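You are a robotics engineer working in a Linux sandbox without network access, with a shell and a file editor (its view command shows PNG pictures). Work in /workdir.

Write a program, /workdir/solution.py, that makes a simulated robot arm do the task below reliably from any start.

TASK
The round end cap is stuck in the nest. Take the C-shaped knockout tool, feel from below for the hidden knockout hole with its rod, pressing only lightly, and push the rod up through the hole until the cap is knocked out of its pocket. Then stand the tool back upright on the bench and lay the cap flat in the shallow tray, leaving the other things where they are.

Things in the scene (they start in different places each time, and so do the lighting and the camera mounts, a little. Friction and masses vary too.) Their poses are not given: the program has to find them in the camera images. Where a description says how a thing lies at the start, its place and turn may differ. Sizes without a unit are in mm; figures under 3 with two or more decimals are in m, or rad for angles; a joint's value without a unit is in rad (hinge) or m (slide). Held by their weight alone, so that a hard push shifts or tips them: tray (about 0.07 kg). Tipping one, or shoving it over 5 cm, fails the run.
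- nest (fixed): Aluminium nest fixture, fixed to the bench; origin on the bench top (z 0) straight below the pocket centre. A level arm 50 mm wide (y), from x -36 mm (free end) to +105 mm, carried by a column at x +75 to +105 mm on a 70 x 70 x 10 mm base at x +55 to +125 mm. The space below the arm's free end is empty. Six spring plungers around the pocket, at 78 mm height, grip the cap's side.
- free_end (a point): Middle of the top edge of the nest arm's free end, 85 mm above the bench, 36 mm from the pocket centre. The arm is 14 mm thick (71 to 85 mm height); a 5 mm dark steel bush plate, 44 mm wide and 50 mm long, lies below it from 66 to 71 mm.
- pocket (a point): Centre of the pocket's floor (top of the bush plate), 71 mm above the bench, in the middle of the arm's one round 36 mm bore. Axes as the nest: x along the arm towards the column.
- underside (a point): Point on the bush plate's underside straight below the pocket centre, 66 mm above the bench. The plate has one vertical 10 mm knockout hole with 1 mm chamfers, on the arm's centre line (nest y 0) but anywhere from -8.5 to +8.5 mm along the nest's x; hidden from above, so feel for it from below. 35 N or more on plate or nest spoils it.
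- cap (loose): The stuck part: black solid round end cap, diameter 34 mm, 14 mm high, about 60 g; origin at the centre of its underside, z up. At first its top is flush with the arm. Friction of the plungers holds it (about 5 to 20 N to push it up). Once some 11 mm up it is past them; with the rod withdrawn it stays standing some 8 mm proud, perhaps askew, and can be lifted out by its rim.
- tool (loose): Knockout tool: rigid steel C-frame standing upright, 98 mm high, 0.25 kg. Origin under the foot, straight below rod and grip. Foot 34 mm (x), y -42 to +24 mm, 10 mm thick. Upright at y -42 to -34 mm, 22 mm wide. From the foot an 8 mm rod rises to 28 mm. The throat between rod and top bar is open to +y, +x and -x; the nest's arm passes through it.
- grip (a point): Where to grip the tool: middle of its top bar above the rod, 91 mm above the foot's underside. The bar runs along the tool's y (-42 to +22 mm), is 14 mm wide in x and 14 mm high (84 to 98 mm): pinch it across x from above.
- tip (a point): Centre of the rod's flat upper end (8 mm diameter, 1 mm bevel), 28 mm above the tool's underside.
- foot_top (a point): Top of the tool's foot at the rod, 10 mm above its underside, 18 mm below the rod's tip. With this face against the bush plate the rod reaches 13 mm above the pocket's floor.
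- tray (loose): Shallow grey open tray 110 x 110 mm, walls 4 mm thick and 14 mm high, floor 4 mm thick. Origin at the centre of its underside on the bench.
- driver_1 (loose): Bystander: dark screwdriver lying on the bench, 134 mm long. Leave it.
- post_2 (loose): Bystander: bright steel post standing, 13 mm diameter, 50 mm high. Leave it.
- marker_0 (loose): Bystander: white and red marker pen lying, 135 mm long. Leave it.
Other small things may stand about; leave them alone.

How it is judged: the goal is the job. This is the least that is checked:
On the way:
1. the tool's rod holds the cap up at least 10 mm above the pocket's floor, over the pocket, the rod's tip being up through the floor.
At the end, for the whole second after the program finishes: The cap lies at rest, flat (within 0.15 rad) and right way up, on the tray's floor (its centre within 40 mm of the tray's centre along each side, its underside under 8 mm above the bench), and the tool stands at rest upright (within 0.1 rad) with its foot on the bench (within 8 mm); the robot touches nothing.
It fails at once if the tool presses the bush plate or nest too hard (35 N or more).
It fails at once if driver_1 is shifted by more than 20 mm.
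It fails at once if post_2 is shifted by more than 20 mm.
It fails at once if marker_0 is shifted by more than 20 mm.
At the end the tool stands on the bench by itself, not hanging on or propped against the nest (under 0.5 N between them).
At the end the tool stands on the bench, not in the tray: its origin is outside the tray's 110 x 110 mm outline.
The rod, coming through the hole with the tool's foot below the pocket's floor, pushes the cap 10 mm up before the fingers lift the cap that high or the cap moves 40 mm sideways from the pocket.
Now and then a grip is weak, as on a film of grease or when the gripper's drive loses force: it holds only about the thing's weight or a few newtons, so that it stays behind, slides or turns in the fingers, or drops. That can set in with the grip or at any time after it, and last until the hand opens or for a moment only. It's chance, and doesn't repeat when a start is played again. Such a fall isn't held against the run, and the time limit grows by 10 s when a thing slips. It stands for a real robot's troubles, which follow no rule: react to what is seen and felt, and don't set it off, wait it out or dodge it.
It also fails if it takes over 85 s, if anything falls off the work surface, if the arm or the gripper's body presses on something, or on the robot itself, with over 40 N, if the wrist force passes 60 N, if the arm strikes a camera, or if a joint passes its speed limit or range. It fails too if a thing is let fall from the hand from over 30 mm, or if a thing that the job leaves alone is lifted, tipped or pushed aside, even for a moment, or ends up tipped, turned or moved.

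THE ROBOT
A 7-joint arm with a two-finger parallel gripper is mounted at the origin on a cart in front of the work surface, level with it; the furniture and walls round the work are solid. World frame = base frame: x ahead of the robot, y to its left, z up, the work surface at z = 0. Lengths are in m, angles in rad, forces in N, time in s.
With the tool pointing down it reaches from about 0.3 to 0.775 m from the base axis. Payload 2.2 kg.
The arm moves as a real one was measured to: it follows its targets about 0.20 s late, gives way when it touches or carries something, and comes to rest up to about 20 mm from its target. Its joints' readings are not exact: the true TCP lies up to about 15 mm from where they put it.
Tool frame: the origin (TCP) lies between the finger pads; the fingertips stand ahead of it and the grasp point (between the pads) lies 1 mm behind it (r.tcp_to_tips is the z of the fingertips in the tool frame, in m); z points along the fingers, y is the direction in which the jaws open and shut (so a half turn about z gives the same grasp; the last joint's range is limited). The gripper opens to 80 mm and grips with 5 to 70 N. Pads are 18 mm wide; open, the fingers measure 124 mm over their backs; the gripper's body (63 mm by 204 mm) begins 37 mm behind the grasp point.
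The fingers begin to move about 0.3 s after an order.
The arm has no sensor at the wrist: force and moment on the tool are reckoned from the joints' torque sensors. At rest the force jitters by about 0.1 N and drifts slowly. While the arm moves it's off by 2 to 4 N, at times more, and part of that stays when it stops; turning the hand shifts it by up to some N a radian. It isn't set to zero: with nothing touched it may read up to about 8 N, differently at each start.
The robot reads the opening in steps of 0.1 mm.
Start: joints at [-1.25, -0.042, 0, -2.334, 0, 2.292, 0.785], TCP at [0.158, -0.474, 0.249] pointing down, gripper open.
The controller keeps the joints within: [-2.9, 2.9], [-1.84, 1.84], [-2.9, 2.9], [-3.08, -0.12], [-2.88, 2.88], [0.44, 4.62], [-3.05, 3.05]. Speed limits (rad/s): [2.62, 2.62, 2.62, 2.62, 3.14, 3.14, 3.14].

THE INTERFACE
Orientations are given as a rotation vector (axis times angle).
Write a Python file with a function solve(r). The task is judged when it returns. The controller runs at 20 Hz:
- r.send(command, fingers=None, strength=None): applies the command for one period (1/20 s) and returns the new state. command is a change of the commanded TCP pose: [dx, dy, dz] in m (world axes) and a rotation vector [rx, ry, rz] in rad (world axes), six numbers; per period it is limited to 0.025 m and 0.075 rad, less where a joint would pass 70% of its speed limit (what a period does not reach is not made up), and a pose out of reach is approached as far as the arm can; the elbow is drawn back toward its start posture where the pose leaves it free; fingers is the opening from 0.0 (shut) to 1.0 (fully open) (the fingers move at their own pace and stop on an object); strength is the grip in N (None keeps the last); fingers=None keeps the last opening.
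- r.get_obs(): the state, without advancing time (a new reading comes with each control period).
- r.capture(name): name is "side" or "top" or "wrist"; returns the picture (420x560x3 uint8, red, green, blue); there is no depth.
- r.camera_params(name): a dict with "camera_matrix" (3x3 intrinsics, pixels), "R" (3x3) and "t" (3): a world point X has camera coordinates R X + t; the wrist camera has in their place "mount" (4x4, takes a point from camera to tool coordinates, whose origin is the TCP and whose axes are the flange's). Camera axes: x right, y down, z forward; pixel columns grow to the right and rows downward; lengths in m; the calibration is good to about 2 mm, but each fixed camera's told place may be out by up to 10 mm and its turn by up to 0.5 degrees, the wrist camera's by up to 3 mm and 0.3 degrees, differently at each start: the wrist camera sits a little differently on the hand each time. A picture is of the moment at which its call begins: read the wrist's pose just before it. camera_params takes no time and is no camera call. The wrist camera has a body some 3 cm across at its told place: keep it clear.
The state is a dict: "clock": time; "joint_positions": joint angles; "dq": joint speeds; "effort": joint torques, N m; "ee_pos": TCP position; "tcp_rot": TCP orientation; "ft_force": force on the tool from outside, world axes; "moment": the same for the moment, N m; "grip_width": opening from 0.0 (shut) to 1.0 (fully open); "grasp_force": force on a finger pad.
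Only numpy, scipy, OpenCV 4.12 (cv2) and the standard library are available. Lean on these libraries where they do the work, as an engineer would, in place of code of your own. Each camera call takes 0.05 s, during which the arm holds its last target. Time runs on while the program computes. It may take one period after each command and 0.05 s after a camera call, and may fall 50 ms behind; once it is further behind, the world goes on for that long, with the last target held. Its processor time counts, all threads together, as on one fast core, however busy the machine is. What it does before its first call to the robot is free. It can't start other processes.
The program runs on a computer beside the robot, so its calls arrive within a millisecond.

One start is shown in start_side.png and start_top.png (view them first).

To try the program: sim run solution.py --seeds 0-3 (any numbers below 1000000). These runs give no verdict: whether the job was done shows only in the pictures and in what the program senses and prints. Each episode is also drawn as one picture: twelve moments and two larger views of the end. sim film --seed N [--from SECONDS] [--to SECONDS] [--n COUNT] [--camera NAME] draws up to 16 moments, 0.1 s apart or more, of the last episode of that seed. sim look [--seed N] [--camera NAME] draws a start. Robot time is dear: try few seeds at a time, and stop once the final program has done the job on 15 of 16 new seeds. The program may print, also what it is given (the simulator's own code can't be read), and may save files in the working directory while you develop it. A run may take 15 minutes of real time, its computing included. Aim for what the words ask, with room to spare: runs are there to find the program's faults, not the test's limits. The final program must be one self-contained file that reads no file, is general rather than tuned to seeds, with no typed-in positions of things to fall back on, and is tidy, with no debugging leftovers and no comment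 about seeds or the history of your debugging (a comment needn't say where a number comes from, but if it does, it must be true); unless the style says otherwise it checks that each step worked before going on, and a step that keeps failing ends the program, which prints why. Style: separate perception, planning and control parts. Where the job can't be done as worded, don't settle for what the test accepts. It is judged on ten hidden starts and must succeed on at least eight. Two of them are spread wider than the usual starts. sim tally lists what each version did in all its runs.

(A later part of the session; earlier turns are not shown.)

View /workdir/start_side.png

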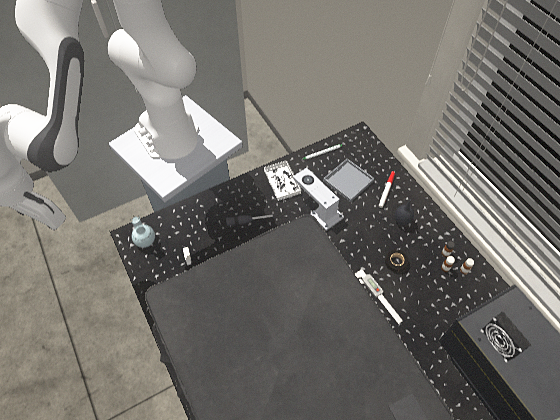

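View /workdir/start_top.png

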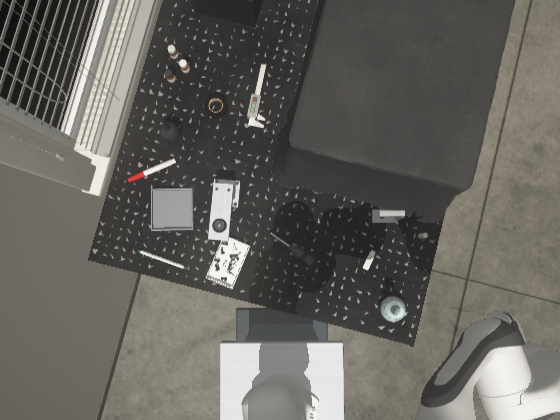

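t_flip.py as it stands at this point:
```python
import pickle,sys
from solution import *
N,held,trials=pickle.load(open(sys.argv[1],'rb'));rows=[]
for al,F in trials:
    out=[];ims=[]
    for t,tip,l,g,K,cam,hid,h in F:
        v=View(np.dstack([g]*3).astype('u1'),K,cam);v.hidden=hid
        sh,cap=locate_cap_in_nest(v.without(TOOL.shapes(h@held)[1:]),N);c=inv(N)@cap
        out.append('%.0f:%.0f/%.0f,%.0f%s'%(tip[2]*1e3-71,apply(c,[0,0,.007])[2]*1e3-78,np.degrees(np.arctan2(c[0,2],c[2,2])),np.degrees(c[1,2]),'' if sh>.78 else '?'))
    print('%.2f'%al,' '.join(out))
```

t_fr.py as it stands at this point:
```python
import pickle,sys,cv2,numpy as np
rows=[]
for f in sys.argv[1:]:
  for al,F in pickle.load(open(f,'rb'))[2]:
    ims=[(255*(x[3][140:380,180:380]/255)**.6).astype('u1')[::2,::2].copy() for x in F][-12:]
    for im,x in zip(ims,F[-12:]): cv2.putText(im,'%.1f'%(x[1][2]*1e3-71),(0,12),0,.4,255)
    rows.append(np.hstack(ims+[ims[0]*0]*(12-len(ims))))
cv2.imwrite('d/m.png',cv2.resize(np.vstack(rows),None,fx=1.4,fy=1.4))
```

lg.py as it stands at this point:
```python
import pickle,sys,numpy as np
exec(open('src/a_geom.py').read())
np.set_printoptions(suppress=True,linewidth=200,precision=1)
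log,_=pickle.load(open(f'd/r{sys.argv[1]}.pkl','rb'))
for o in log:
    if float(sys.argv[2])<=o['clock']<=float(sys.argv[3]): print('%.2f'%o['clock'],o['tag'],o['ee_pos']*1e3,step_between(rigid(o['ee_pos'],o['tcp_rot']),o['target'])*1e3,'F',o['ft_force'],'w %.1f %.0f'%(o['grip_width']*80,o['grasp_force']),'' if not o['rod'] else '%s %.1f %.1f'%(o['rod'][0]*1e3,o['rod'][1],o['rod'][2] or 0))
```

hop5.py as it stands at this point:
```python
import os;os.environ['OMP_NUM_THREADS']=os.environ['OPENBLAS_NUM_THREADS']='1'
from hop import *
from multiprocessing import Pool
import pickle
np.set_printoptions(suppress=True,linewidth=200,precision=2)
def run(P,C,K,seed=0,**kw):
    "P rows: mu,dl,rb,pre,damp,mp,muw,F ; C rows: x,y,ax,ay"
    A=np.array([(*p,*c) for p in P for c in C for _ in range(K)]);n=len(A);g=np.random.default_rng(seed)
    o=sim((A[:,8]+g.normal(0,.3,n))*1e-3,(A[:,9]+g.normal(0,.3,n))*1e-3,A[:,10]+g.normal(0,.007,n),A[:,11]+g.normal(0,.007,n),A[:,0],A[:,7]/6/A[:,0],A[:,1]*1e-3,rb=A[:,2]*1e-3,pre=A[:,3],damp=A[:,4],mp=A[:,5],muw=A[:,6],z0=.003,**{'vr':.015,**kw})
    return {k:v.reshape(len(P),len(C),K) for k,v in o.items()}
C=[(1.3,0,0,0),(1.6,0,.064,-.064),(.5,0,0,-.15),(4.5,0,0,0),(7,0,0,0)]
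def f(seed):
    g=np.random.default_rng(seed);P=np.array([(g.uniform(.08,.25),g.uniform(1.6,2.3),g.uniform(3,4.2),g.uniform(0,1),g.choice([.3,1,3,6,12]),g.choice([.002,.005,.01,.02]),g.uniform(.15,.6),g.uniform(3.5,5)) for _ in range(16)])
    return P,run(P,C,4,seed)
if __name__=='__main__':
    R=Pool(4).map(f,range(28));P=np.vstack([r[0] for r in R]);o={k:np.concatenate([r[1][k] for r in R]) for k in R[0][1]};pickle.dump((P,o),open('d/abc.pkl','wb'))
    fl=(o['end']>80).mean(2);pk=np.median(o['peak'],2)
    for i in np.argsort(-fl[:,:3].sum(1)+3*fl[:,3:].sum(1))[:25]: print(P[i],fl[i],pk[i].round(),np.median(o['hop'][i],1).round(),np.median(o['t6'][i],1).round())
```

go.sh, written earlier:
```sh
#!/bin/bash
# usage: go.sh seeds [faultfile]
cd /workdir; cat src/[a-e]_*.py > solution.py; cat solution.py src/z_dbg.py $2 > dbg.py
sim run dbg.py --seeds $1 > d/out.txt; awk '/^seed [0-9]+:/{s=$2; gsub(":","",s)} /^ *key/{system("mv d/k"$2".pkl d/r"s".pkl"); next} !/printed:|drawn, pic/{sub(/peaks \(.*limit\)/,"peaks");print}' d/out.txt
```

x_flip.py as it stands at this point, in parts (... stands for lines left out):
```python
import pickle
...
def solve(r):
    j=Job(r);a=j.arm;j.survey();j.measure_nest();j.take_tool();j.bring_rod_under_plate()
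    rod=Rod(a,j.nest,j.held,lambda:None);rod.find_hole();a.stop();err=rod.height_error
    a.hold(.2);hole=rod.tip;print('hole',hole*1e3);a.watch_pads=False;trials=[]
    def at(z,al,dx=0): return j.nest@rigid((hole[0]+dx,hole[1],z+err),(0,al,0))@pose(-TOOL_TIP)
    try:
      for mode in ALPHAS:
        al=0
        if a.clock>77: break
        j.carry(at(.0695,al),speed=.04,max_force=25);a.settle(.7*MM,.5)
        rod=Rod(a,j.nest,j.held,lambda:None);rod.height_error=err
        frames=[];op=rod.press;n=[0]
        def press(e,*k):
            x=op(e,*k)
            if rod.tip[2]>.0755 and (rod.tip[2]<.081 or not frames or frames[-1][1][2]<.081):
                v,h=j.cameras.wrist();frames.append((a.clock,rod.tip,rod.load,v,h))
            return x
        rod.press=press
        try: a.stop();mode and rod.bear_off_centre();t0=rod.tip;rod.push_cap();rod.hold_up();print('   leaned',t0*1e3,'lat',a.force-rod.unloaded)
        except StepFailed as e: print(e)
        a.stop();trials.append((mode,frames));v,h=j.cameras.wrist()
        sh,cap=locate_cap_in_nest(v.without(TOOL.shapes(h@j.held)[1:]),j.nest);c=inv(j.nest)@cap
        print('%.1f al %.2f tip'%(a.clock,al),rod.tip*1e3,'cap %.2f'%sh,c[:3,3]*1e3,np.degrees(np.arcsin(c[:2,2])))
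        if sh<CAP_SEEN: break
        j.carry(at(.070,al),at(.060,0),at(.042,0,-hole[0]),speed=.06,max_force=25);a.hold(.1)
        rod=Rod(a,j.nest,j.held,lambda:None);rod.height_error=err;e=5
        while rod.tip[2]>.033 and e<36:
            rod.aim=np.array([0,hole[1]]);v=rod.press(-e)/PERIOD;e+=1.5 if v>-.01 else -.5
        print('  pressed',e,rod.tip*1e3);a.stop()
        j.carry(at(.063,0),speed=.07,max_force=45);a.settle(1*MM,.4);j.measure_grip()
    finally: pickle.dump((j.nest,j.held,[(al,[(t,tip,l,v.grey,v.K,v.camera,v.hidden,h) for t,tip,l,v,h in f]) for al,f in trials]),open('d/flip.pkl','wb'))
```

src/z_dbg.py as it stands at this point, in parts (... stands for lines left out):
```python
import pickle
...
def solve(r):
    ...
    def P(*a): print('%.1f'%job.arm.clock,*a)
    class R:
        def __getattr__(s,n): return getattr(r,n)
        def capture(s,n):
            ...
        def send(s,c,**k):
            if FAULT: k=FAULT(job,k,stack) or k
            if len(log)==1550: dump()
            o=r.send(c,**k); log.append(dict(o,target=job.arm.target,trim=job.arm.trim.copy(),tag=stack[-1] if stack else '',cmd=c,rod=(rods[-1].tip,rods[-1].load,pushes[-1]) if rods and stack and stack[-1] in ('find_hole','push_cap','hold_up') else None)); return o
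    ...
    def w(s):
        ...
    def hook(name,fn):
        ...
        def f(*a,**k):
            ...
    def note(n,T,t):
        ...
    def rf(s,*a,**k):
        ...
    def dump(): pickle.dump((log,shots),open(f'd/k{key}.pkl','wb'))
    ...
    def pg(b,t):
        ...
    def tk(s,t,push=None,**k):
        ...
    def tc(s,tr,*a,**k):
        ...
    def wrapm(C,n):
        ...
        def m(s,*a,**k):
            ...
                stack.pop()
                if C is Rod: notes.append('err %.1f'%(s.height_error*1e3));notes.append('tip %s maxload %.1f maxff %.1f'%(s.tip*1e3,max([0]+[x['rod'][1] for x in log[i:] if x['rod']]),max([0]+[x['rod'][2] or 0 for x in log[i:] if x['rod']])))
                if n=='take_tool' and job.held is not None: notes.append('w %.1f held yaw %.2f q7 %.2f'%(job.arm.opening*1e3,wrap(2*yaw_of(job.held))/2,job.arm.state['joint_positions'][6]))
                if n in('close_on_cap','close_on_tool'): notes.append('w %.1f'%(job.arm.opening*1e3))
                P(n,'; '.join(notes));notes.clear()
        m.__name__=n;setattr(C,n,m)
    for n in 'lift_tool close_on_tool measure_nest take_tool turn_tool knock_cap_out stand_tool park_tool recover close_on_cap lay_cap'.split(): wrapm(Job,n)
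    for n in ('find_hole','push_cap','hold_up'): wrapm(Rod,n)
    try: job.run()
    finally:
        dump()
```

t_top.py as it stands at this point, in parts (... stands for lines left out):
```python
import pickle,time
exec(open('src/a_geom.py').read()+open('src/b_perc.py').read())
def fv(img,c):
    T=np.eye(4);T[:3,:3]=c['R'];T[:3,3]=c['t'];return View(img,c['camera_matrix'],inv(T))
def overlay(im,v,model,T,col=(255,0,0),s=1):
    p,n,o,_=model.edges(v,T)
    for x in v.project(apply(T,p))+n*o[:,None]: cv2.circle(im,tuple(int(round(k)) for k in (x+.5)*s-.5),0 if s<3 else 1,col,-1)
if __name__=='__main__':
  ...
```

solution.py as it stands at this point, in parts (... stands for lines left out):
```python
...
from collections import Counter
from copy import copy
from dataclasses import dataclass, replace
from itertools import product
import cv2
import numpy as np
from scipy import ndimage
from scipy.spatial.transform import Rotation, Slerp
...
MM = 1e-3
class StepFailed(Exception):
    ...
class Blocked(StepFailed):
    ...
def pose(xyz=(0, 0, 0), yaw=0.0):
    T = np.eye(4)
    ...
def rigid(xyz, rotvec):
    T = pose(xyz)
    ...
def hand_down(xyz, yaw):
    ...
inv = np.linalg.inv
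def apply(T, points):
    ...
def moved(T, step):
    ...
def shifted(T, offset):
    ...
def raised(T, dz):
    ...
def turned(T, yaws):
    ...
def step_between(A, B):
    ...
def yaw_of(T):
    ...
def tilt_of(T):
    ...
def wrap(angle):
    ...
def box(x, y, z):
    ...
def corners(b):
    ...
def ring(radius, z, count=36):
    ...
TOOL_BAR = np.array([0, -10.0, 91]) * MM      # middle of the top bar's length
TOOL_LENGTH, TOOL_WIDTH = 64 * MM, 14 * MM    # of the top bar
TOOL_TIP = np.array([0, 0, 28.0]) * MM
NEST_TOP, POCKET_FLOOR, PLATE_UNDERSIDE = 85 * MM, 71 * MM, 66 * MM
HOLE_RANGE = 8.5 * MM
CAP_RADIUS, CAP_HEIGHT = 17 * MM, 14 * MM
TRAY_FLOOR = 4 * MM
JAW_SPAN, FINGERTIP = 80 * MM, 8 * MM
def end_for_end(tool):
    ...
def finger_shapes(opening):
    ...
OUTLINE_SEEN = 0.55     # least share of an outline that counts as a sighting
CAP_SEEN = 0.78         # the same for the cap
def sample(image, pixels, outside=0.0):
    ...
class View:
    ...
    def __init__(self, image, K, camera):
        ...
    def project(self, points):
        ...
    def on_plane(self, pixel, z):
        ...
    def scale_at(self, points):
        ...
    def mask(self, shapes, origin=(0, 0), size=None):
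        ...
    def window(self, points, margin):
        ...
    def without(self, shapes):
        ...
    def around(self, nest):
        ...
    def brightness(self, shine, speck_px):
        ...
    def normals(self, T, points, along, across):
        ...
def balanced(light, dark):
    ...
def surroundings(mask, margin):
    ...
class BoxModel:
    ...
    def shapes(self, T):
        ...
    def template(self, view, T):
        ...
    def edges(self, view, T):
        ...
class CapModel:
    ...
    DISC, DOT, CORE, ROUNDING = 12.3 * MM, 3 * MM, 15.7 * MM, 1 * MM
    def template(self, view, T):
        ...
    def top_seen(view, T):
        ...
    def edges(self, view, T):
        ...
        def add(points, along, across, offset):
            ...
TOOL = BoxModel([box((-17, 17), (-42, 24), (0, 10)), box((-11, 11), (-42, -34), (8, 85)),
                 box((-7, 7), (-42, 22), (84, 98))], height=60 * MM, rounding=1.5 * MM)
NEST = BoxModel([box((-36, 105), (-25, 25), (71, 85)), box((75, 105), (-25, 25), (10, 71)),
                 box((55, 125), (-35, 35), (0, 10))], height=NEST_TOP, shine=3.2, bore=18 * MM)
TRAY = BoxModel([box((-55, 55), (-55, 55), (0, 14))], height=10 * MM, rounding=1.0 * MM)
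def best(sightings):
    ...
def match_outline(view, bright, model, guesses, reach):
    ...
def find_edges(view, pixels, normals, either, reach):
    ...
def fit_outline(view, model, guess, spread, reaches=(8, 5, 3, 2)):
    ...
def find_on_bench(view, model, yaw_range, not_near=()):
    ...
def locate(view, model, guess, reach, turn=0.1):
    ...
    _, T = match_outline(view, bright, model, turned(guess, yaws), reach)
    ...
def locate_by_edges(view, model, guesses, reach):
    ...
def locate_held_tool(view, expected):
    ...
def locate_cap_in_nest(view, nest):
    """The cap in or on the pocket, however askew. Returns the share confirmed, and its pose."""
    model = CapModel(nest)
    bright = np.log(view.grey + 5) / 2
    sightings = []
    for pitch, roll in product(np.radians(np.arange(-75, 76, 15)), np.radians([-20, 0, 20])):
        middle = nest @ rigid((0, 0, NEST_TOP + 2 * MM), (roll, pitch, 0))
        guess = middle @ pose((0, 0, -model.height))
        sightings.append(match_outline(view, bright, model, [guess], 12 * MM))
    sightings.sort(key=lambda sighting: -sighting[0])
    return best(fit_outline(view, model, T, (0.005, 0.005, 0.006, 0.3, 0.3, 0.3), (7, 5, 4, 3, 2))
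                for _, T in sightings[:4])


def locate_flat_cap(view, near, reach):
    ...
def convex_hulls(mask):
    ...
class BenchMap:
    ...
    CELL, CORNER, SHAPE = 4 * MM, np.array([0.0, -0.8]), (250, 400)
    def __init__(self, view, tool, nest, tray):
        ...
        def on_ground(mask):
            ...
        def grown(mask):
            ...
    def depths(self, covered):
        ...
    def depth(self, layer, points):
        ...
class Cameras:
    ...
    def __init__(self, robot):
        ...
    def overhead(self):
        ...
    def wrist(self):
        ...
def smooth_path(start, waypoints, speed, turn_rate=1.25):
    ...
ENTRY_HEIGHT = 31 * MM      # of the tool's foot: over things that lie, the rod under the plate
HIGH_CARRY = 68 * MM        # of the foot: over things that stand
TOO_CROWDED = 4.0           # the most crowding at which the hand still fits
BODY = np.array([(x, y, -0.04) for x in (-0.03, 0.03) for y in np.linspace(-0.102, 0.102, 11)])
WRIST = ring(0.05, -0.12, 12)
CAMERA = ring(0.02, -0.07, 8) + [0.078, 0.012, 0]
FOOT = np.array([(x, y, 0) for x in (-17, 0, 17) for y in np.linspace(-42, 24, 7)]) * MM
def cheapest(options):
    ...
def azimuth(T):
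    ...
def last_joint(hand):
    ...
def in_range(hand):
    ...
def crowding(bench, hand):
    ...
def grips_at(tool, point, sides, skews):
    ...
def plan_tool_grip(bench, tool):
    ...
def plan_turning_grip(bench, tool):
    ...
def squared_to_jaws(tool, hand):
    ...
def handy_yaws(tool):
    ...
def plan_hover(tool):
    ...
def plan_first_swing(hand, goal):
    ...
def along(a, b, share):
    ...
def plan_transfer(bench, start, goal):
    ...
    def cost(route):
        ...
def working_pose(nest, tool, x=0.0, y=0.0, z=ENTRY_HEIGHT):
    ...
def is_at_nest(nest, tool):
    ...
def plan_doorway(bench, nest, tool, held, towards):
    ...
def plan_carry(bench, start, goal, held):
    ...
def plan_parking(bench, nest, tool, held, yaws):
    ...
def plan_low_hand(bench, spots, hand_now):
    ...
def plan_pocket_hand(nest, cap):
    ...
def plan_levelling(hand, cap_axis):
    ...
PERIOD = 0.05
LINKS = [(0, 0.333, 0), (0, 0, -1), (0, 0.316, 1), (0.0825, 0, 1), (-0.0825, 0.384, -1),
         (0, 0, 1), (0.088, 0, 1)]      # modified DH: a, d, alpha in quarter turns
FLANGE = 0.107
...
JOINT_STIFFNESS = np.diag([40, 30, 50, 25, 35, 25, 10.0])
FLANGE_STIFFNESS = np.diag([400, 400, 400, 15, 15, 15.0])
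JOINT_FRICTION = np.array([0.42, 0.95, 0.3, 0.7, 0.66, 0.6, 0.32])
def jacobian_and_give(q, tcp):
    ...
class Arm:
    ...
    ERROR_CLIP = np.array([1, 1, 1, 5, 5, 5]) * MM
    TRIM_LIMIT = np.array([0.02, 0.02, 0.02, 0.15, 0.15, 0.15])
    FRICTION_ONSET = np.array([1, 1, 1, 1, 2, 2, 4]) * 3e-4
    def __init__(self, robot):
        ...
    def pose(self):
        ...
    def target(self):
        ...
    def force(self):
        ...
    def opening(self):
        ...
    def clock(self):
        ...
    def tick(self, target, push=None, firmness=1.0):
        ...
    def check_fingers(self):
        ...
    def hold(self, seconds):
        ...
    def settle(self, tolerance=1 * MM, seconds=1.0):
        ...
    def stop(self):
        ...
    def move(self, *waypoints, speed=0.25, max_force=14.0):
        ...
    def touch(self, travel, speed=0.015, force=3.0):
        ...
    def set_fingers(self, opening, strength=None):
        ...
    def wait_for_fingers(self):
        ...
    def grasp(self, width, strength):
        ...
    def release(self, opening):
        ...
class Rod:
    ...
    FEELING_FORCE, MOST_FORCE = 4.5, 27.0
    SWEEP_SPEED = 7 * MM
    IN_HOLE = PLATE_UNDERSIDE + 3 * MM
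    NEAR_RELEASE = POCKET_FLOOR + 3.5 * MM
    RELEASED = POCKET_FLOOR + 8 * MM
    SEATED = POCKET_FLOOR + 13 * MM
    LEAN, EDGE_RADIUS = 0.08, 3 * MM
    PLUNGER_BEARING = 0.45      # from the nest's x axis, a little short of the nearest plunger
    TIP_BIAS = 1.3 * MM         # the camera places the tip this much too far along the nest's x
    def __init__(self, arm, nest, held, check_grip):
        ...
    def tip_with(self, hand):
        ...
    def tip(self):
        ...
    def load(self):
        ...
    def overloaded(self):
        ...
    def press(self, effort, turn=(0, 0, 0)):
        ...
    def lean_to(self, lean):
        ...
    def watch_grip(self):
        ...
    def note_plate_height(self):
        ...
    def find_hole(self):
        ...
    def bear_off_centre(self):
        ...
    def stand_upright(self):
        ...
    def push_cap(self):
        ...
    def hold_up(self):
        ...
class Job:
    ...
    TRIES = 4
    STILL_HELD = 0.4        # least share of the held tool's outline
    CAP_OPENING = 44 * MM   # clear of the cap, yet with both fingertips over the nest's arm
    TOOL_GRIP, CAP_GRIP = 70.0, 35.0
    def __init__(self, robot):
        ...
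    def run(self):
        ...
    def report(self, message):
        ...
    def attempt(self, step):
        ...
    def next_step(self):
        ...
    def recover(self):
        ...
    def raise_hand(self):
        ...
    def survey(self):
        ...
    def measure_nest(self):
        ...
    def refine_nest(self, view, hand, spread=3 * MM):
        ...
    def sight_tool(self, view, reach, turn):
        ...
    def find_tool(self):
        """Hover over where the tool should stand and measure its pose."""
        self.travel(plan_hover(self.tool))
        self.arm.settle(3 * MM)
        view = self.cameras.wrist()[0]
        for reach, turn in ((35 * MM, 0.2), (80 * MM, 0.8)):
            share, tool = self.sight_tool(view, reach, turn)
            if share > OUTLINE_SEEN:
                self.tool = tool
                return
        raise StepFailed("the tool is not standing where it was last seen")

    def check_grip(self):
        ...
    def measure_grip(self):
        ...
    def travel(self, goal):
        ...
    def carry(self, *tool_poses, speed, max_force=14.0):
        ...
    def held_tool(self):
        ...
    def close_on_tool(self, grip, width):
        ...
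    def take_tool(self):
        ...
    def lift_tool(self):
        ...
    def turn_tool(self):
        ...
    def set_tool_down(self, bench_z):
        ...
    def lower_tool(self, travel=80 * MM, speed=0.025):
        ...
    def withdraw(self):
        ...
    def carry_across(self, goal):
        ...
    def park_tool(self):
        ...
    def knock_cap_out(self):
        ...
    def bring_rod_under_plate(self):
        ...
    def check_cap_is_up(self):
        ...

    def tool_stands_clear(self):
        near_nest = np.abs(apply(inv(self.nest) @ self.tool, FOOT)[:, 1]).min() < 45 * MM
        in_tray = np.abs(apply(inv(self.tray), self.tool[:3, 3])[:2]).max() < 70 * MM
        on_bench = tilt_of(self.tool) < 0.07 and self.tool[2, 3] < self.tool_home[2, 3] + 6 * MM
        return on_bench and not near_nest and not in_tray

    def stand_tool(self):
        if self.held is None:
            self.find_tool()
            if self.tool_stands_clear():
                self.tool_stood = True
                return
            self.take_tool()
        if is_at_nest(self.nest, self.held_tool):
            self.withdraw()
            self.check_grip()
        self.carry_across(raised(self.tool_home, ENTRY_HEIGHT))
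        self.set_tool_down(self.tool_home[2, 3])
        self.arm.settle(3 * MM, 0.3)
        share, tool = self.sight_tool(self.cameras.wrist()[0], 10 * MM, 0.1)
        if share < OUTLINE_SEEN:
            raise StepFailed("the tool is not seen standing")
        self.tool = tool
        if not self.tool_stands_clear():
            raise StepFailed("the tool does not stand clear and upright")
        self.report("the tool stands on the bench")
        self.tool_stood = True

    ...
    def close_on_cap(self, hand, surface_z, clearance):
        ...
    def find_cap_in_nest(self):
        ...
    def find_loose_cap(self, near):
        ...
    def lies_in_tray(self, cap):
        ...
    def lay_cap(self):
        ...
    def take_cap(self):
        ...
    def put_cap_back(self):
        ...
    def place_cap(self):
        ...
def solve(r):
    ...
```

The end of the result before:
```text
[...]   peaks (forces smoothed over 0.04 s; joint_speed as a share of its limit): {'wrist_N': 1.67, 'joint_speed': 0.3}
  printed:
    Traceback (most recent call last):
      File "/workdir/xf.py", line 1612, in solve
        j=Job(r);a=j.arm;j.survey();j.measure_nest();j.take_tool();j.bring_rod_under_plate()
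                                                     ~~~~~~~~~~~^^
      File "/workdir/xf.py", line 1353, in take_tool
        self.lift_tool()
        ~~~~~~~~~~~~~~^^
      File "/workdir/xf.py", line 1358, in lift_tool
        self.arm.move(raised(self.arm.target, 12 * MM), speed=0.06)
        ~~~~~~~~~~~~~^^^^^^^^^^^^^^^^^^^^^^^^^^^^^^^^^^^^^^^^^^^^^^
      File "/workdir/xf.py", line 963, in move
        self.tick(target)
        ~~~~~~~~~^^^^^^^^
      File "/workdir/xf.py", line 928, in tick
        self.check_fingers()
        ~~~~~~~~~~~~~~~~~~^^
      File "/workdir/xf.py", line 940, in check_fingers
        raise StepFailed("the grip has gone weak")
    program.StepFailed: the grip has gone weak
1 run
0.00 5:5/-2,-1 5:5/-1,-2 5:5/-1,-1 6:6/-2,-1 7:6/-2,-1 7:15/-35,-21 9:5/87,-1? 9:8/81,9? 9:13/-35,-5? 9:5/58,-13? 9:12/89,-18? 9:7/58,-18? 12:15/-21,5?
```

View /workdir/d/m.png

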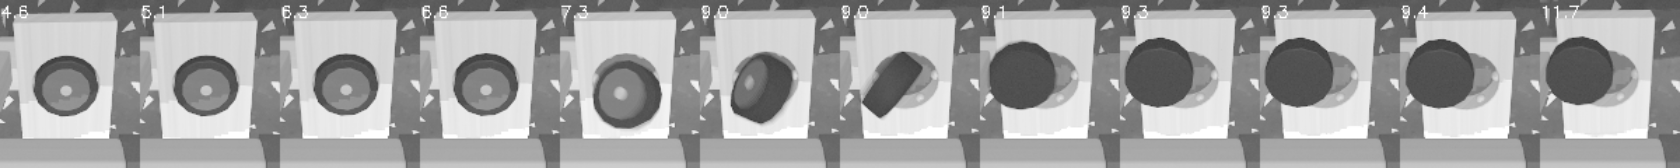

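```bash
cd /workdir; python3 - <<'E'
s=open('x_flip.py').read()
s=s.replace("j.take_tool();j.bring_rod_under_plate()\n","\n    while not (j.attempt(j.take_tool) and j.attempt(j.bring_rod_under_plate)): j.recover()\n")
open('x_flip.py','w').write(s)
E
(cat solution.py; echo "ALPHAS=[1,1,1,1,0,0,0,0]"; cat x_flip.py) > xf.py; sim run xf.py --seeds 107 | grep -v drawn; python3 t_flip.py d/flip.pkl; python3 t_fr.py d/flip.pkl
```

View /workdir/d/m.png

```text
seed 107: stopped at 72.68 s: the program stopped with an error, or used up its computing time (72.68 s, 0.38 s of it while the program computed)
  peaks (forces smoothed over 0.04 s; joint_speed as a share of its limit): {'wrist_N': 35.16, 'joint_speed': 0.3}
  printed:
    Traceback (most recent call last):
      File "/workdir/xf.py", line 1642, in solve
        finally: pickle.dump((j.nest,j.held,[(al,[(t,tip,l,v.grey,v.K,v.camera,v.hidden,h) for t,tip,l,v,h in f]) for al,f in trials]),open('d/flip.pkl','wb'))
                 ~~~~~~~~~~~^^^^^^^^^^^^^^^^^^^^^^^^^^^^^^^^^^^^^^^^^^^^^^^^^^^^^^^^^^^^^^^^^^^^^^^^^^^^^^^^^^^^^^^^^^^^^^^^^^^^^^^^^^^^^^^^^^^^^^^^^^^^^^^^^^^
    OSError: [Errno 27] File too large
    hole [ 1.5 -0.9 69.5]
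       leaned [ 2.2  0.3 71.6] lat [ 0.3  2.3 -5.4]
    23.2 al 0.00 tip [ 2. -1. 84.] cap 0.99 [ 1.8 -0.5 83.3] [-0.1 -0.1]
      pressed 36.5 [-1.6 -1.1 36.8]
       leaned [ 2.1  0.6 72.5] lat [-0.1 -0.5 -2.6]
    31.6 al 0.00 tip [ 1.8 -0.4 84.3] cap 1.00 [ 1.8 -0.4 83.3] [-0.  -0.1]
      pressed 36.5 [-1.2 -0.8 37.2]
       leaned [ 2.1  0.5 72.8] lat [ 1.2 -0.3 -6. ]
    39.6 al 0.00 tip [ 1.7 -0.9 84.4] cap 1.00 [ 1.8 -0.6 83.4] [-0.1 -0.3]
      pressed 36.5 [-1.4 -0.6 37.3]
       leaned [ 1.6 -0.5 75.4] lat [-0.2 -0.6 -3. ]
    45.7 al 0.00 tip [ 1.6 -0.8 84.5] cap 1.00 [ 0.5 -0.6 83.5] [ 0.1 -0.3]
      pressed 36.5 [-1.8 -0.5 37.5]
       leaned [ 1.6 -1.2 68.9] lat [ 1.9 -0.5 -4.7]
    51.7 al 0.00 tip [ 1.6 -1.  84.5] cap 1.00 [ 1.5 -0.8 83.4] [0.  0.1]
      pressed 36.5 [-1.8 -0.6 37.4]
       leaned [ 1.6 -1.1 68.9] lat [ 1.9  0.3 -3.9]
    57.5 al 0.00 tip [ 1.6 -1.  84.5] cap 0.99 [ 1.7 -0.7 83.3] [-0. -0.]
      pressed 36.5 [-1.9 -0.3 37.4]
       leaned [ 1.7 -1.2 68.9] lat [ 0.6 -0.4 -4.4]
    63.3 al 0.00 tip [ 1.6 -1.1 84.5] cap 1.00 [ 1.7 -0.7 83.3] [ 0.2 -0.1]
      pressed 36.5 [-1.9 -0.6 37.4]
       leaned [ 1.1 -1.9 66.8] lat [-0.3 -0.4 -2.1]
    69.4 al 0.00 tip [ 1.6 -1.1 84.5] cap 1.00 [ 1.8 -0.6 83.4] [ 0.2 -0.1]
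      pressed 36.5 [-2.  -0.5 37.4]
1 run
Traceback (most recent call last):
  File "/workdir/t_flip.py", line 3, in <module>
    N,held,trials=pickle.load(open(sys.argv[1],'rb'));rows=[]
                  ~~~~~~~~~~~^^^^^^^^^^^^^^^^^^^^^^^^
_pickle.UnpicklingError: pickle data was truncated
Traceback (most recent call last):
  File "/workdir/t_fr.py", line 4, in <module>
    for al,F in pickle.load(open(f,'rb'))[2]:
                ~~~~~~~~~~~^^^^^^^^^^^^^^
_pickle.UnpicklingError: pickle data was truncated
```

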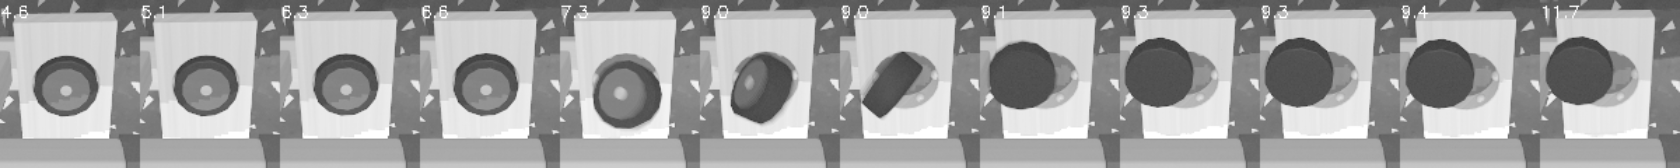

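```bash
cd /workdir; rm d/flip.pkl; sed -i "s/for n in ('find_hole','push_cap','hold_up'): wrapm/for n in ('find_hole','bear_off_centre','push_cap','hold_up'): wrapm/; s/in ('find_hole','push_cap','hold_up') else/in ('find_hole','bear_off_centre','push_cap','hold_up') else/" src/z_dbg.py; for i in 1 2; do ./go.sh 120 f_stop.py | grep -v "measure_nest\|_tool"; done; python3 lg.py 120 21 26 | grep -v "find_hole\|stand_tool" | cut -d' ' -f1,2,6- | sed 's/\[[^]]*\] F/F/' | tail -70
```

```text
seed 120: ran (26.74 s, 0.39 s of it while the program computed)
  peaks: {'wrist_N': 10.87, 'joint_speed': 0.35}
    21.4 find_hole carry z 74; #4 H0.97; #5 H0.95; #5 N[-0.3  0.6 -1.2]; #6 H0.95; #7 H0.99; #7 N[0.1 0.7 0.7]; touch True 6.0; err 0.4; tip [ 3.8  0.  69.5] maxload 5.7 maxff 5.1
    21.8 bear_off_centre err 0.4; tip [ 3.9  0.  72.3] maxload 4.2 maxff 5.1
    24.4 push_cap #8 H0.97; #9 H0.96; #10 H0.94; err 0.4; tip [ 3.6  0.4 84. ] maxload 7.1 maxff 12.8
    24.9 hold_up err 0.4; tip [ 2.9  0.4 84. ] maxload 7.9 maxff 5.1
    24.9 s: the rod holds the cap 19.9 mm up
    24.9 knock_cap_out #11 H0.96; #11 cap 0.79 [-24.4 -12.8  19.9] tilt [68.6 -3. ]
    25.4 s: done
1 run
seed 120: ran (27.37 s, 0.38 s of it while the program computed)
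  peaks: {'wrist_N': 10.46, 'joint_speed': 0.35}
    21.5 find_hole carry z 74; #4 H0.96; #5 H0.96; #5 N[-0.3  0.7 -1.3]; #6 H0.95; #7 H0.99; #7 N[0.1 0.7 0.7]; touch True 6.1; err 0.5; tip [ 3.8  0.1 69.3] maxload 5.9 maxff 4.7
    21.9 bear_off_centre err 0.5; tip [ 3.8  0.1 72. ] maxload 4.7 maxff 4.7
    25.0 push_cap #8 H0.97; #9 H0.96; #10 H0.92; err 0.5; tip [ 3.6  0.5 84. ] maxload 7.5 maxff 14.1
    25.5 hold_up err 0.5; tip [ 2.9  0.5 84. ] maxload 6.0 maxff 4.7
    25.5 s: the rod is all the way up, but the cap is not clearly seen
    25.5 knock_cap_out #11 H1.00; #11 cap 0.75 [-25.9  -9.3  21.6] tilt [64.4  5.1]
    26.1 s: done
1 run
21.93 push_cap 138. ] F [-4.9 -3.8 -5.9] w 63.1 70 [ 3.8  0.1 72. ] 2.6 4.7
22.02 push_cap  138. ] F [-2.4 -2.6 -6.9] w 63.1 70 [ 3.8  0.2 72. ] 3.0 5.1
22.07 push_cap 138.1] F [-2.9 -2.8 -6.1] w 63.1 70 [ 3.2 -0.2 72.1] 3.9 5.5
22.12 push_cap 59.3 138.2] F [-3.3 -2.1 -6.5] w 63.1 70 [ 3.2  0.1 72.2] 3.1 5.9
22.18 push_cap 138.3] F [-4.6 -2.2 -7. ] w 63.1 70 [ 3.3 -0.  72.3] 3.6 6.3
22.23 push_cap 138.3] F [-4.6 -2.9 -7. ] w 63.1 70 [ 3.6 -0.  72.4] 4.1 6.7
22.27 push_cap 138.3] F [-4.8 -3.  -6.9] w 63.1 70 [ 3.7  0.  72.4] 4.1 7.1
22.32 push_cap 138.3] F [-4.7 -3.2 -6.8] w 63.1 70 [ 3.8  0.  72.4] 3.9 7.5
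22.38 push_cap 138.3] F [-4.7 -3.2 -7.3] w 63.1 70 [ 3.8  0.1 72.4] 3.8 7.9
22.43 push_cap 138.4] F [-5.2 -2.8 -7.6] w 63.1 70 [ 3.8  0.  72.4] 4.3 8.3
22.48 push_cap 138.4] F [-5.1 -3.3 -7.6] w 63.1 70 [ 3.9  0.  72.5] 4.7 8.7
22.52 push_cap 138.4] F [-5.2 -2.9 -8. ] w 63.1 70 [ 3.9  0.1 72.5] 4.6 9.1
22.57 push_cap 138.5] F [-5.1 -3.2 -9.2] w 63.1 70 [ 3.9  0.1 72.5] 5.1 9.5
22.62 push_cap 138.7] F [-5.4 -3.3 -9.2] w 63.1 70 [ 4.   0.  72.6] 6.2 9.9
22.68 push_cap 138.7] F [-5.7 -3.5 -7.5] w 63.1 70 [ 4.   0.1 72.8] 6.3 10.3
22.73 push_cap 138.9] F [-5.8 -3.4 -9.4] w 63.1 70 [ 4.1  0.1 72.8] 4.5 10.7
22.77 push_cap 139.1] F [-5.5 -3.  -9.6] w 63.1 70 [ 4.2  0.1 73. ] 6.4 11.1
22.82 push_cap 139.4] F [-5.8 -3.2 -9. ] w 63.1 70 [ 4.1  0.1 73.2] 6.7 11.1
22.88 push_cap 139.7] F [-6.3 -3.1 -9.1] w 63.1 70 [ 4.2  0.1 73.5] 6.1 11.2
22.93 push_cap 139.9] F [-6.6 -3.6 -8.3] w 63.1 70 [ 4.4  0.1 73.8] 6.2 11.2
22.98 push_cap 140. ] F [-6.  -3.6 -9.8] w 63.1 70 [ 4.4  0.  74. ] 5.4 11.6
23.02 push_cap 140.5] F [ -5.6  -3.5 -10.4] w 63.1 70 [ 4.3  0.1 74.1] 6.9 12.0
23.07 push_cap 141.3] F [-6.8 -4.3 -9.5] w 63.1 70 [ 4.1  0.  74.6] 7.5 6.7
23.12 push_cap 141.6] F [-7.5 -4.5 -5.5] w 63.1 70 [ 4.4  0.  75.4] 6.5 6.7
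23.18 push_cap 141.6] F [-6.  -4.2 -4.5] w 63.1 70 [ 4.5  0.  75.7] 2.6 6.7
23.27 push_cap 59.4 142. ] F [-4.7 -4.  -6.8] w 63.1 70 [ 4.   0.  75.7] 1.6 9.6
23.32 push_cap 59.4 142. ] F [-4.9 -4.  -7.1] w 63.1 70 [ 3.6  0.1 76.1] 3.9 12.1
23.38 push_cap 142.2] F [-5.5 -3.8 -9.2] w 63.1 70 [ 3.7  0.1 76.1] 4.2 9.1
23.43 push_cap 142.3] F [-6.3 -3.8 -7.8] w 63.1 70 [ 4.   0.1 76.3] 6.2 6.7
23.48 push_cap 142.3] F [-6.5 -3.9 -6.7] w 63.1 70 [ 4.1  0.1 76.4] 4.9 6.7
23.52 push_cap 142.3] F [-5.9 -3.8 -6.6] w 63.1 70 [ 4.1  0.1 76.4] 3.8 6.7
23.57 push_cap 142.3] F [-5.7 -3.6 -6.3] w 63.1 70 [ 3.9  0.1 76.4] 3.7 10.2
23.62 push_cap 142.3] F [-6.3 -3.6 -6.3] w 63.1 70 [ 3.9  0.1 76.4] 3.4 13.1
23.68 push_cap 142.5] F [-6.6 -4.  -8.7] w 63.1 70 [ 4.   0.1 76.4] 3.3 9.5
23.73 push_cap 142.7] F [-7.2 -4.2 -8.5] w 63.1 70 [ 4.2  0.1 76.6] 5.7 6.7
23.77 push_cap 142.8] F [-6.2 -4.  -7. ] w 63.1 70 [ 4.4  0.1 76.8] 5.6 6.7
23.82 push_cap 59.4 142.8] F [-5.2 -4.  -7.3] w 63.1 70 [ 4.2  0.1 76.9] 4.1 6.7
23.88 push_cap 142.8] F [-5.  -3.8 -6.5] w 63.1 70 [ 3.7  0.1 76.9] 4.3 10.7
23.93 push_cap 59.4 142.9] F [-5.2 -4.2 -7.8] w 63.1 70 [ 3.7  0.1 76.9] 3.6 14.1
23.98 push_cap 143.2] F [-7.3 -4.4 -9.2] w 63.1 70 [ 3.8  0.1 77. ] 4.9 10.0
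24.02 push_cap 143.5] F [-7.8 -4.9 -7.3] w 63.1 70 [ 4.2  0.1 77.3] 6.3 6.7
24.07 push_cap 143.7] F [-6.9 -4.9 -5.6] w 63.1 70 [ 4.6  0.1 77.6] 4.4 6.7
24.12 push_cap 59.4 143.8] F [-5.9 -4.8 -3.9] w 63.1 70 [ 4.4  0.1 77.8] 2.6 6.7
24.18 push_cap 144.3] F [-6.1 -5.9 -4.1] w 63.1 70 [ 3.8  0.1 78. ] 1.0 10.7
24.23 push_cap 144.6] F [-7.  -5.7 -4.8] w 63.1 70 [ 3.9  0.1 78.4] 1.2 14.1
24.27 push_cap 145.2] F [-7.7 -6.4 -5.6] w 63.1 70 [ 4.1  0.1 78.7] 1.9 10.0
24.32 push_cap 59.5 146.8] F [-9.7 -6.5 -5.5] w 63.1 70 [ 4.6  0.1 79.3] 2.7 6.7
24.38 push_cap 148.4] F [-9.  -5.8 -5. ] w 63.1 70 [ 5.   0.  80.9] 2.6 6.7
24.43 push_cap 148.6] F [-5.7 -4.2 -6.9] w 63.1 70 [ 4.6 -0.1 82.5] 2.1 6.7
24.52 push_cap 148.6] F [ -4.3  -4.  -10. ] w 63.1 70 [ 3.5 -0.1 82.7] 3.9 4.7
24.57 push_cap 148.5] F [-3.6 -2.5 -9.3] w 63.1 70 [ 3.3 -0.1 82.7] 7.1 4.7
24.62 push_cap  148.6] F [-2.7 -1.8 -8.8] w 63.1 70 [ 3.  -0.2 82.6] 6.3 4.7
24.68 push_cap  149.1] F [-2.8 -2.1 -9.4] w 63.1 70 [ 2.1 -0.7 82.6] 5.8 4.7
24.73 push_cap 149.4] F [-4.6 -4.9 -5.5] w 63.1 70 [ 2.7 -0.3 83. ] 6.5 4.7
24.77 push_cap 149.8] F [-3.3 -3.6 -7.8] w 63.1 70 [ 3.4  0.4 83.3] 2.6 4.7
24.82 push_cap 149.9] F [-3.1 -3.2 -7.7] w 63.1 70 [ 3.2  0.3 83.5] 4.9 4.7
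24.88 push_cap 150.2] F [-2.9 -2.8 -7.6] w 63.1 70 [ 3.1  0.3 83.7] 4.8 4.7
24.93 push_cap 150.3] F [-2.5 -3.1 -6.9] w 63.1 70 [ 3.1  0.4 83.8] 4.7 6.7
24.98 push_cap 150.5] F [-2.7 -5.6 -9.1] w 63.1 70 [ 3.   0.4 83.9] 4.0 6.7
25.02 push_cap 150.4] F [-4.3 -3.1 -8. ] w 63.1 70 [ 3.2  0.6 84.1] 6.2 6.7
25.07 hold_up 150.4] F [-4.  -3.7 -8.2] w 63.1 70 [ 3.6  0.5 84. ] 5.1 4.7
25.12 hold_up 150.4] F [-2.9 -3.6 -6.2] w 63.1 70 [ 3.6  0.5 84. ] 5.2 4.7
25.18 hold_up 63.4 150.5] F [-2.  -3.2 -8.2] w 63.1 70 [ 3.5  0.5 83.9] 3.2 4.7
25.23 hold_up 150.5] F [-1.7 -2.5 -8.2] w 63.1 70 [ 3.   0.5 84. ] 5.3 4.7
25.27 hold_up 150.5] F [-1.7 -2.9 -8.9] w 63.1 70 [ 3.   0.5 84.1] 5.2 4.7
25.32 hold_up 150.5] F [-1.9 -2.9 -8.4] w 63.1 70 [ 3.   0.5 84.1] 6.0 4.7
25.38 hold_up 150.5] F [-1.6 -2.8 -7.7] w 63.1 70 [ 2.9  0.5 84. ] 5.5 4.7
25.43 hold_up 150.5] F [-1.6 -2.9 -8.2] w 63.1 70 [ 2.9  0.5 84. ] 4.8 4.7
25.48 hold_up 150.5] F [-1.4 -2.6 -7.9] w 63.1 70 [ 2.9  0.5 84. ] 5.2 4.7
25.52 hold_up 150.5] F [-1.4 -2.6 -7.8] w 63.1 70 [ 2.9  0.4 84. ] 5.0 4.7
```

```bash
cd /workdir; cat > hop8.py <<'E'
from hop5 import *
P,o=pickle.load(open('d/abc2.pkl','rb'));fl=(o['end']>80).mean(2);ok=np.nonzero((fl[:,0]>=.5)&(fl[:,1]>=.25)&(o['hop'].mean((1,2))<31))[0];P=P[ok[:12]];xs=(0,1.5,3,6)
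def f(k):
    al,ph,push,vr,va=k;c,s=np.cos(np.radians(ph)),np.sin(np.radians(ph));r=push-9.5*al
    o=run(P,[(x+r*c,r*s,al*s,-al*c) for x in xs],4,vr=vr,va=va);fl=(o['end']>80)*100
    return str(k).ljust(32),fl.mean((0,2)).round(),'all %.0f'%fl.mean()
S=[(al,40,.85*(al>0),vr,va) for al in(0,.08) for vr,va in((.01,.028),(.01,-.06),(.03,.04),(.06,.06),(.1,.1),(.15,.15))]
if __name__=='__main__':
    print(len(P))
    for r in Pool(4).imap(f,S): print(*r)
E
python3 hop8.py
```

```text
12
(0, 40, 0.0, 0.01, 0.028)        [85. 54. 52. 90.] all 70
(0, 40, 0.0, 0.01, -0.06)        [50. 38. 40. 94.] all 55
(0, 40, 0.0, 0.03, 0.04)         [75. 58. 46. 81.] all 65
(0, 40, 0.0, 0.06, 0.06)         [81. 69. 54. 69.] all 68
(0, 40, 0.0, 0.1, 0.1)           [73. 62. 65. 69.] all 67
(0, 40, 0.0, 0.15, 0.15)         [65. 69. 67. 69.] all 67
(0.08, 40, 0.85, 0.01, 0.028)    [83. 44. 52. 83.] all 66
(0.08, 40, 0.85, 0.01, -0.06)    [58. 21. 50. 71.] all 50
(0.08, 40, 0.85, 0.03, 0.04)     [65. 31. 21. 67.] all 46
(0.08, 40, 0.85, 0.06, 0.06)     [75. 46. 17. 31.] all 42
(0.08, 40, 0.85, 0.1, 0.1)       [58. 56. 29. 17.] all 40
(0.08, 40, 0.85, 0.15, 0.15)     [67. 60. 67. 67.] all 65
```

```bash
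cd /workdir; cp -r src src_lean; cp src_v30/*.py src/; python3 - <<'E'
def sub(f,pairs):
    s=open(f).read()
    for a,b in pairs:
        assert s.count(a)==1,(f,a,s.count(a))
        s=s.replace(a,b)
    open(f,'w').write(s)
sub('src/b_perc.py',[("""    return best(fit_outline(view, model, T, (0.005, 0.005, 0.006, 0.3, 0.3, 0.3), (7, 5, 4, 3, 2))
                for _, T in sightings[:4])
""","""    fits = [fit_outline(view, model, T, (0.005, 0.005, 0.006, 0.3, 0.3, 0.3), (7, 5, 4, 3, 2))
            for _, T in sightings[:4]]
    return best((share, T) for share, T in fits
                if np.hypot(*apply(inv(nest) @ T, [0, 0, model.height])[:2]) < CAP_RADIUS)
""")])
sub('src/e_job.py',[("""    def stand_tool(self):
        if self.held is None:
            self.find_tool()
            if self.tool_stands_clear():
                self.tool_stood = True
                return
            self.take_tool()
        if is_at_nest""","""    def stand_tool(self):
        if self.held is None:
            self.find_tool()
            if not self.tool_stands_clear():
                self.take_tool()
        if self.held is not None:
            self.take_tool_home()
        if not self.tool_stands_clear():
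            raise StepFailed("the tool does not stand clear and upright")
        self.report("the tool stands on the bench")
        self.tool_stood = True

    def take_tool_home(self):
        if is_at_nest"""),
("""        self.tool = tool
        if not self.tool_stands_clear():
            raise StepFailed("the tool does not stand clear and upright")
        self.report("the tool stands on the bench")
        self.tool_stood = True
""","""        self.tool = tool
""")])
E
cat src/[a-e]_*.py > solution.py; awk 'length>100{print FILENAME":"FNR": "length}' solution.py; python3 - <<'E'
import ast,re
s=open('/workdir/solution.py').read();t=ast.parse(s)
names={n.name for n in ast.walk(t) if isinstance(n,(ast.FunctionDef,ast.ClassDef))}|{x.id for n in ast.walk(t) if isinstance(n,ast.Assign) for tt in n.targets for x in ast.walk(tt) if isinstance(x,ast.Name)}|{a.asname or a.name for n in ast.walk(t) if isinstance(n,(ast.Import,ast.ImportFrom)) for a in n.names}
print('unused',[n for n in names if len(re.findall(r'\b'+n+r'\b',s))<2])
E
sim run solution.py --seeds 126-133 | grep -v "printed:\|drawn" | sed 's/peaks (.*limit)/peaks/' ; sim tally | tail -2
```

```text
unused []
seed 126: ran (46.23 s, 0.38 s of it while the program computed)
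  peaks: {'wrist_N': 10.2, 'joint_speed': 0.3}
    22.2 s: the rod holds the cap 12.3 mm up
    30.9 s: the tool stands on the bench
    44.9 s: the cap lies in the tray, 4 mm from its centre
    44.9 s: done
seed 127: ran (38.73 s, 0.38 s of it while the program computed)
  peaks: {'wrist_N': 10.15, 'joint_speed': 0.31}
    18.3 s: the rod holds the cap 12.9 mm up
    24.9 s: the tool stands on the bench
    37.4 s: the cap lies in the tray, 14 mm from its centre
    37.4 s: done
seed 128: ran (41.75 s, 0.4 s of it while the program computed)
  peaks: {'wrist_N': 9.51, 'joint_speed': 0.34}
    21.7 s: the rod holds the cap 12.3 mm up
    23.9 s: stand_tool failed: the tool has shifted in the fingers
    29.6 s: the tool stands on the bench
    40.4 s: the cap lies in the tray, 11 mm from its centre
    40.4 s: done
seed 129: ran (50.68 s, 0.38 s of it while the program computed)
  peaks: {'wrist_N': 8.31, 'joint_speed': 0.32}
    25.9 s: the rod holds the cap 11.9 mm up
    35.6 s: the tool stands on the bench
    49.3 s: the cap lies in the tray, 16 mm from its centre
    49.3 s: done
seed 130: ran (41.75 s, 0.35 s of it while the program computed)
  peaks: {'wrist_N': 10.09, 'joint_speed': 0.49}
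    20.8 s: the rod holds the cap 14.5 mm up
    28.4 s: the tool stands on the bench
    40.4 s: the cap lies in the tray, 6 mm from its centre
    40.4 s: done
seed 131: ran (41.14 s, 0.39 s of it while the program computed)
  peaks: {'wrist_N': 9.87, 'joint_speed': 0.35}
    19.8 s: the rod holds the cap 12.4 mm up
    27.6 s: the tool stands on the bench
    39.8 s: the cap lies in the tray, 5 mm from its centre
    39.8 s: done
seed 132: ran (43.27 s, 0.37 s of it while the program computed)
  peaks: {'wrist_N': 10.31, 'joint_speed': 0.32}
    21.6 s: the rod holds the cap 12.5 mm up
    29.0 s: the tool stands on the bench
    41.9 s: the cap lies in the tray, 11 mm from its centre
    41.9 s: done
seed 133: ran (48.88 s, 0.38 s of it while the program computed)
  peaks: {'wrist_N': 9.2, 'joint_speed': 0.3}
    9.8 s: knock_cap_out failed: the grip has gone weak
    26.9 s: the rod holds the cap 13.5 mm up
    34.3 s: the tool stands on the bench
    47.5 s: the cap lies in the tray, 3 mm from its centre
    47.5 s: done
8 run
version 36, dbg.py: 2 runs, on seeds 120; peak wrist force 11 N, highest fall 0 mm, largest shift of a thing to be left alone 0 mm
version 37, solution.py as it stands: 8 runs, on seeds 126-133; peak wrist force 10 N, highest fall 3 mm, largest shift of a thing to be left alone 0 mm
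```

```bash
cd /workdir; sim run solution.py --seeds 134-141 | grep -v "printed:\|drawn" | sed 's/peaks (.*limit)/peaks/' ; sim tally | tail -1; python3 - <<'E'
import glob,os,cv2,numpy as np
ims=[]
for s in range(126,142):
    im=cv2.imread(max(glob.glob(f'/workdir/pics/film_*_{s}.png'),key=os.path.getmtime))
    t=np.hstack([cv2.resize(im[675:,60:540],(224,210)),cv2.resize(im[780:1080,690:1100],(287,210))]);t=(255*(t/255)**.7).astype('u1');cv2.putText(t,str(s),(3,18),0,.6,(0,255,255),2);ims.append(t)
cv2.imwrite('/workdir/d/m.png',np.vstack([np.hstack(ims[i:i+4]) for i in range(0,16,4)]))
E
```

View /workdir/d/m.png

```text
seed 134: ran (37.5 s, 0.4 s of it while the program computed)
  peaks: {'wrist_N': 10.68, 'joint_speed': 0.31}
    17.9 s: the rod holds the cap 12.6 mm up
    24.6 s: the tool stands on the bench
    36.1 s: the cap lies in the tray, 5 mm from its centre
    36.1 s: done
seed 135: ran (46.83 s, 0.38 s of it while the program computed)
  peaks: {'wrist_N': 9.8, 'joint_speed': 0.34}
    9.9 s: knock_cap_out failed: the grip has gone weak
    26.5 s: the rod holds the cap 12.0 mm up
    34.2 s: the tool stands on the bench
    45.5 s: the cap lies in the tray, 4 mm from its centre
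    45.5 s: done
seed 136: ran (55.92 s, 0.37 s of it while the program computed)
  peaks: {'wrist_N': 9.75, 'joint_speed': 0.39}
    10.2 s: knock_cap_out failed: the grip has gone weak
    28.5 s: the rod holds the cap 13.1 mm up
    36.1 s: the tool stands on the bench
    41.8 s: lay_cap failed: the grip has gone weak
    54.6 s: the cap lies in the tray, 4 mm from its centre
    54.6 s: done
seed 137: ran (42.28 s, 0.38 s of it while the program computed)
  peaks: {'wrist_N': 9.58, 'joint_speed': 0.33}
    21.2 s: the rod holds the cap 12.6 mm up
    28.9 s: the tool stands on the bench
    40.9 s: the cap lies in the tray, 2 mm from its centre
    40.9 s: done
seed 138: ran (41.43 s, 0.38 s of it while the program computed)
  peaks: {'wrist_N': 11.7, 'joint_speed': 0.31}
    20.8 s: the rod holds the cap 12.1 mm up
    27.7 s: the tool stands on the bench
    40.1 s: the cap lies in the tray, 23 mm from its centre
    40.1 s: done
seed 139: ran (51.05 s, 0.4 s of it while the program computed)
  peaks: {'wrist_N': 9.42, 'joint_speed': 0.39}
    25.9 s: the rod holds the cap 11.6 mm up
    35.9 s: the tool stands on the bench
    49.7 s: the cap lies in the tray, 13 mm from its centre
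    49.7 s: done
seed 140: ran (47.69 s, 0.39 s of it while the program computed)
  peaks: {'wrist_N': 11.02, 'joint_speed': 0.3}
    9.7 s: knock_cap_out failed: the grip has gone weak
    26.9 s: the rod holds the cap 12.2 mm up
    34.5 s: the tool stands on the bench
    46.3 s: the cap lies in the tray, 3 mm from its centre
    46.3 s: done
seed 141: ran (46.34 s, 0.39 s of it while the program computed)
  peaks: {'wrist_N': 10.71, 'joint_speed': 0.33}
    23.1 s: the rod holds the cap 12.1 mm up
    31.7 s: the tool stands on the bench
    45.0 s: the cap lies in the tray, 2 mm from its centre
    45.0 s: done
8 run
version 37, solution.py as it stands: 16 runs, on seeds 126-141; peak wrist force 12 N, highest fall 3 mm, largest shift of a thing to be left alone 0 mm
```

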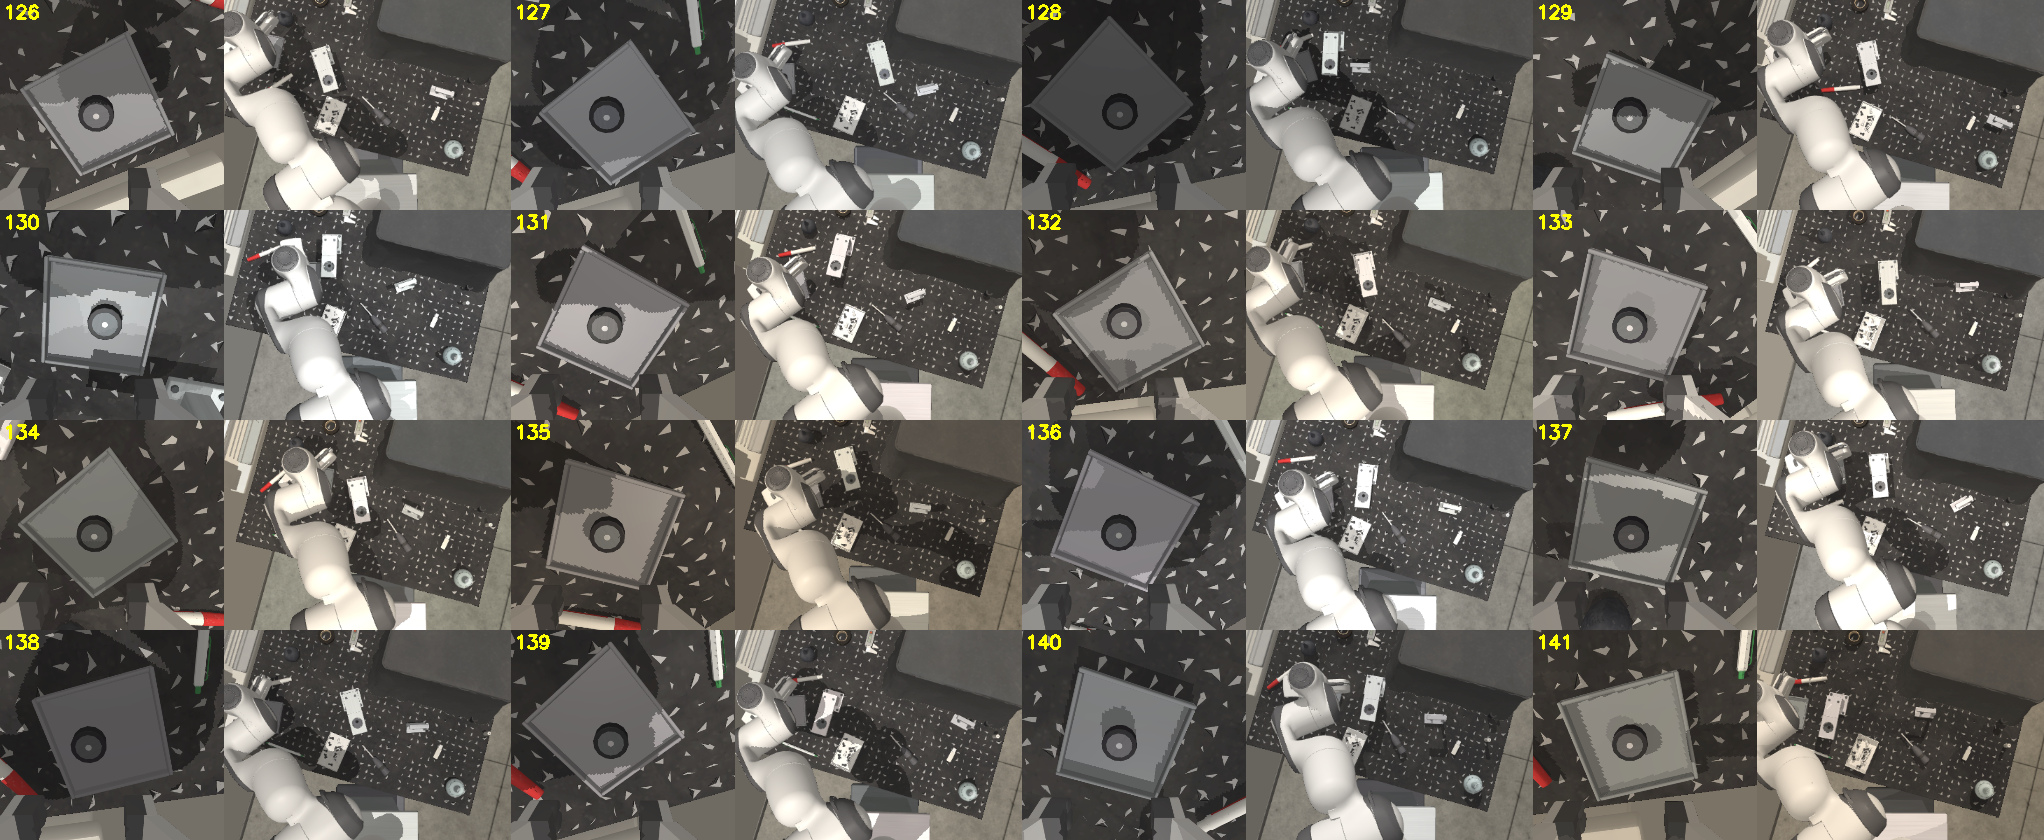

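```bash
cd /workdir; cat src/[a-e]_*.py | cmp - solution.py && wc -l solution.py; grep -n -i "seed\|pickle\|open(\|debug" solution.py; sim tally | tail -1
```

```text
1575 solution.py
version 37, solution.py as it stands: 16 runs, on seeds 126-141; peak wrist force 12 N, highest fall 3 mm, largest shift of a thing to be left alone 0 mm
```

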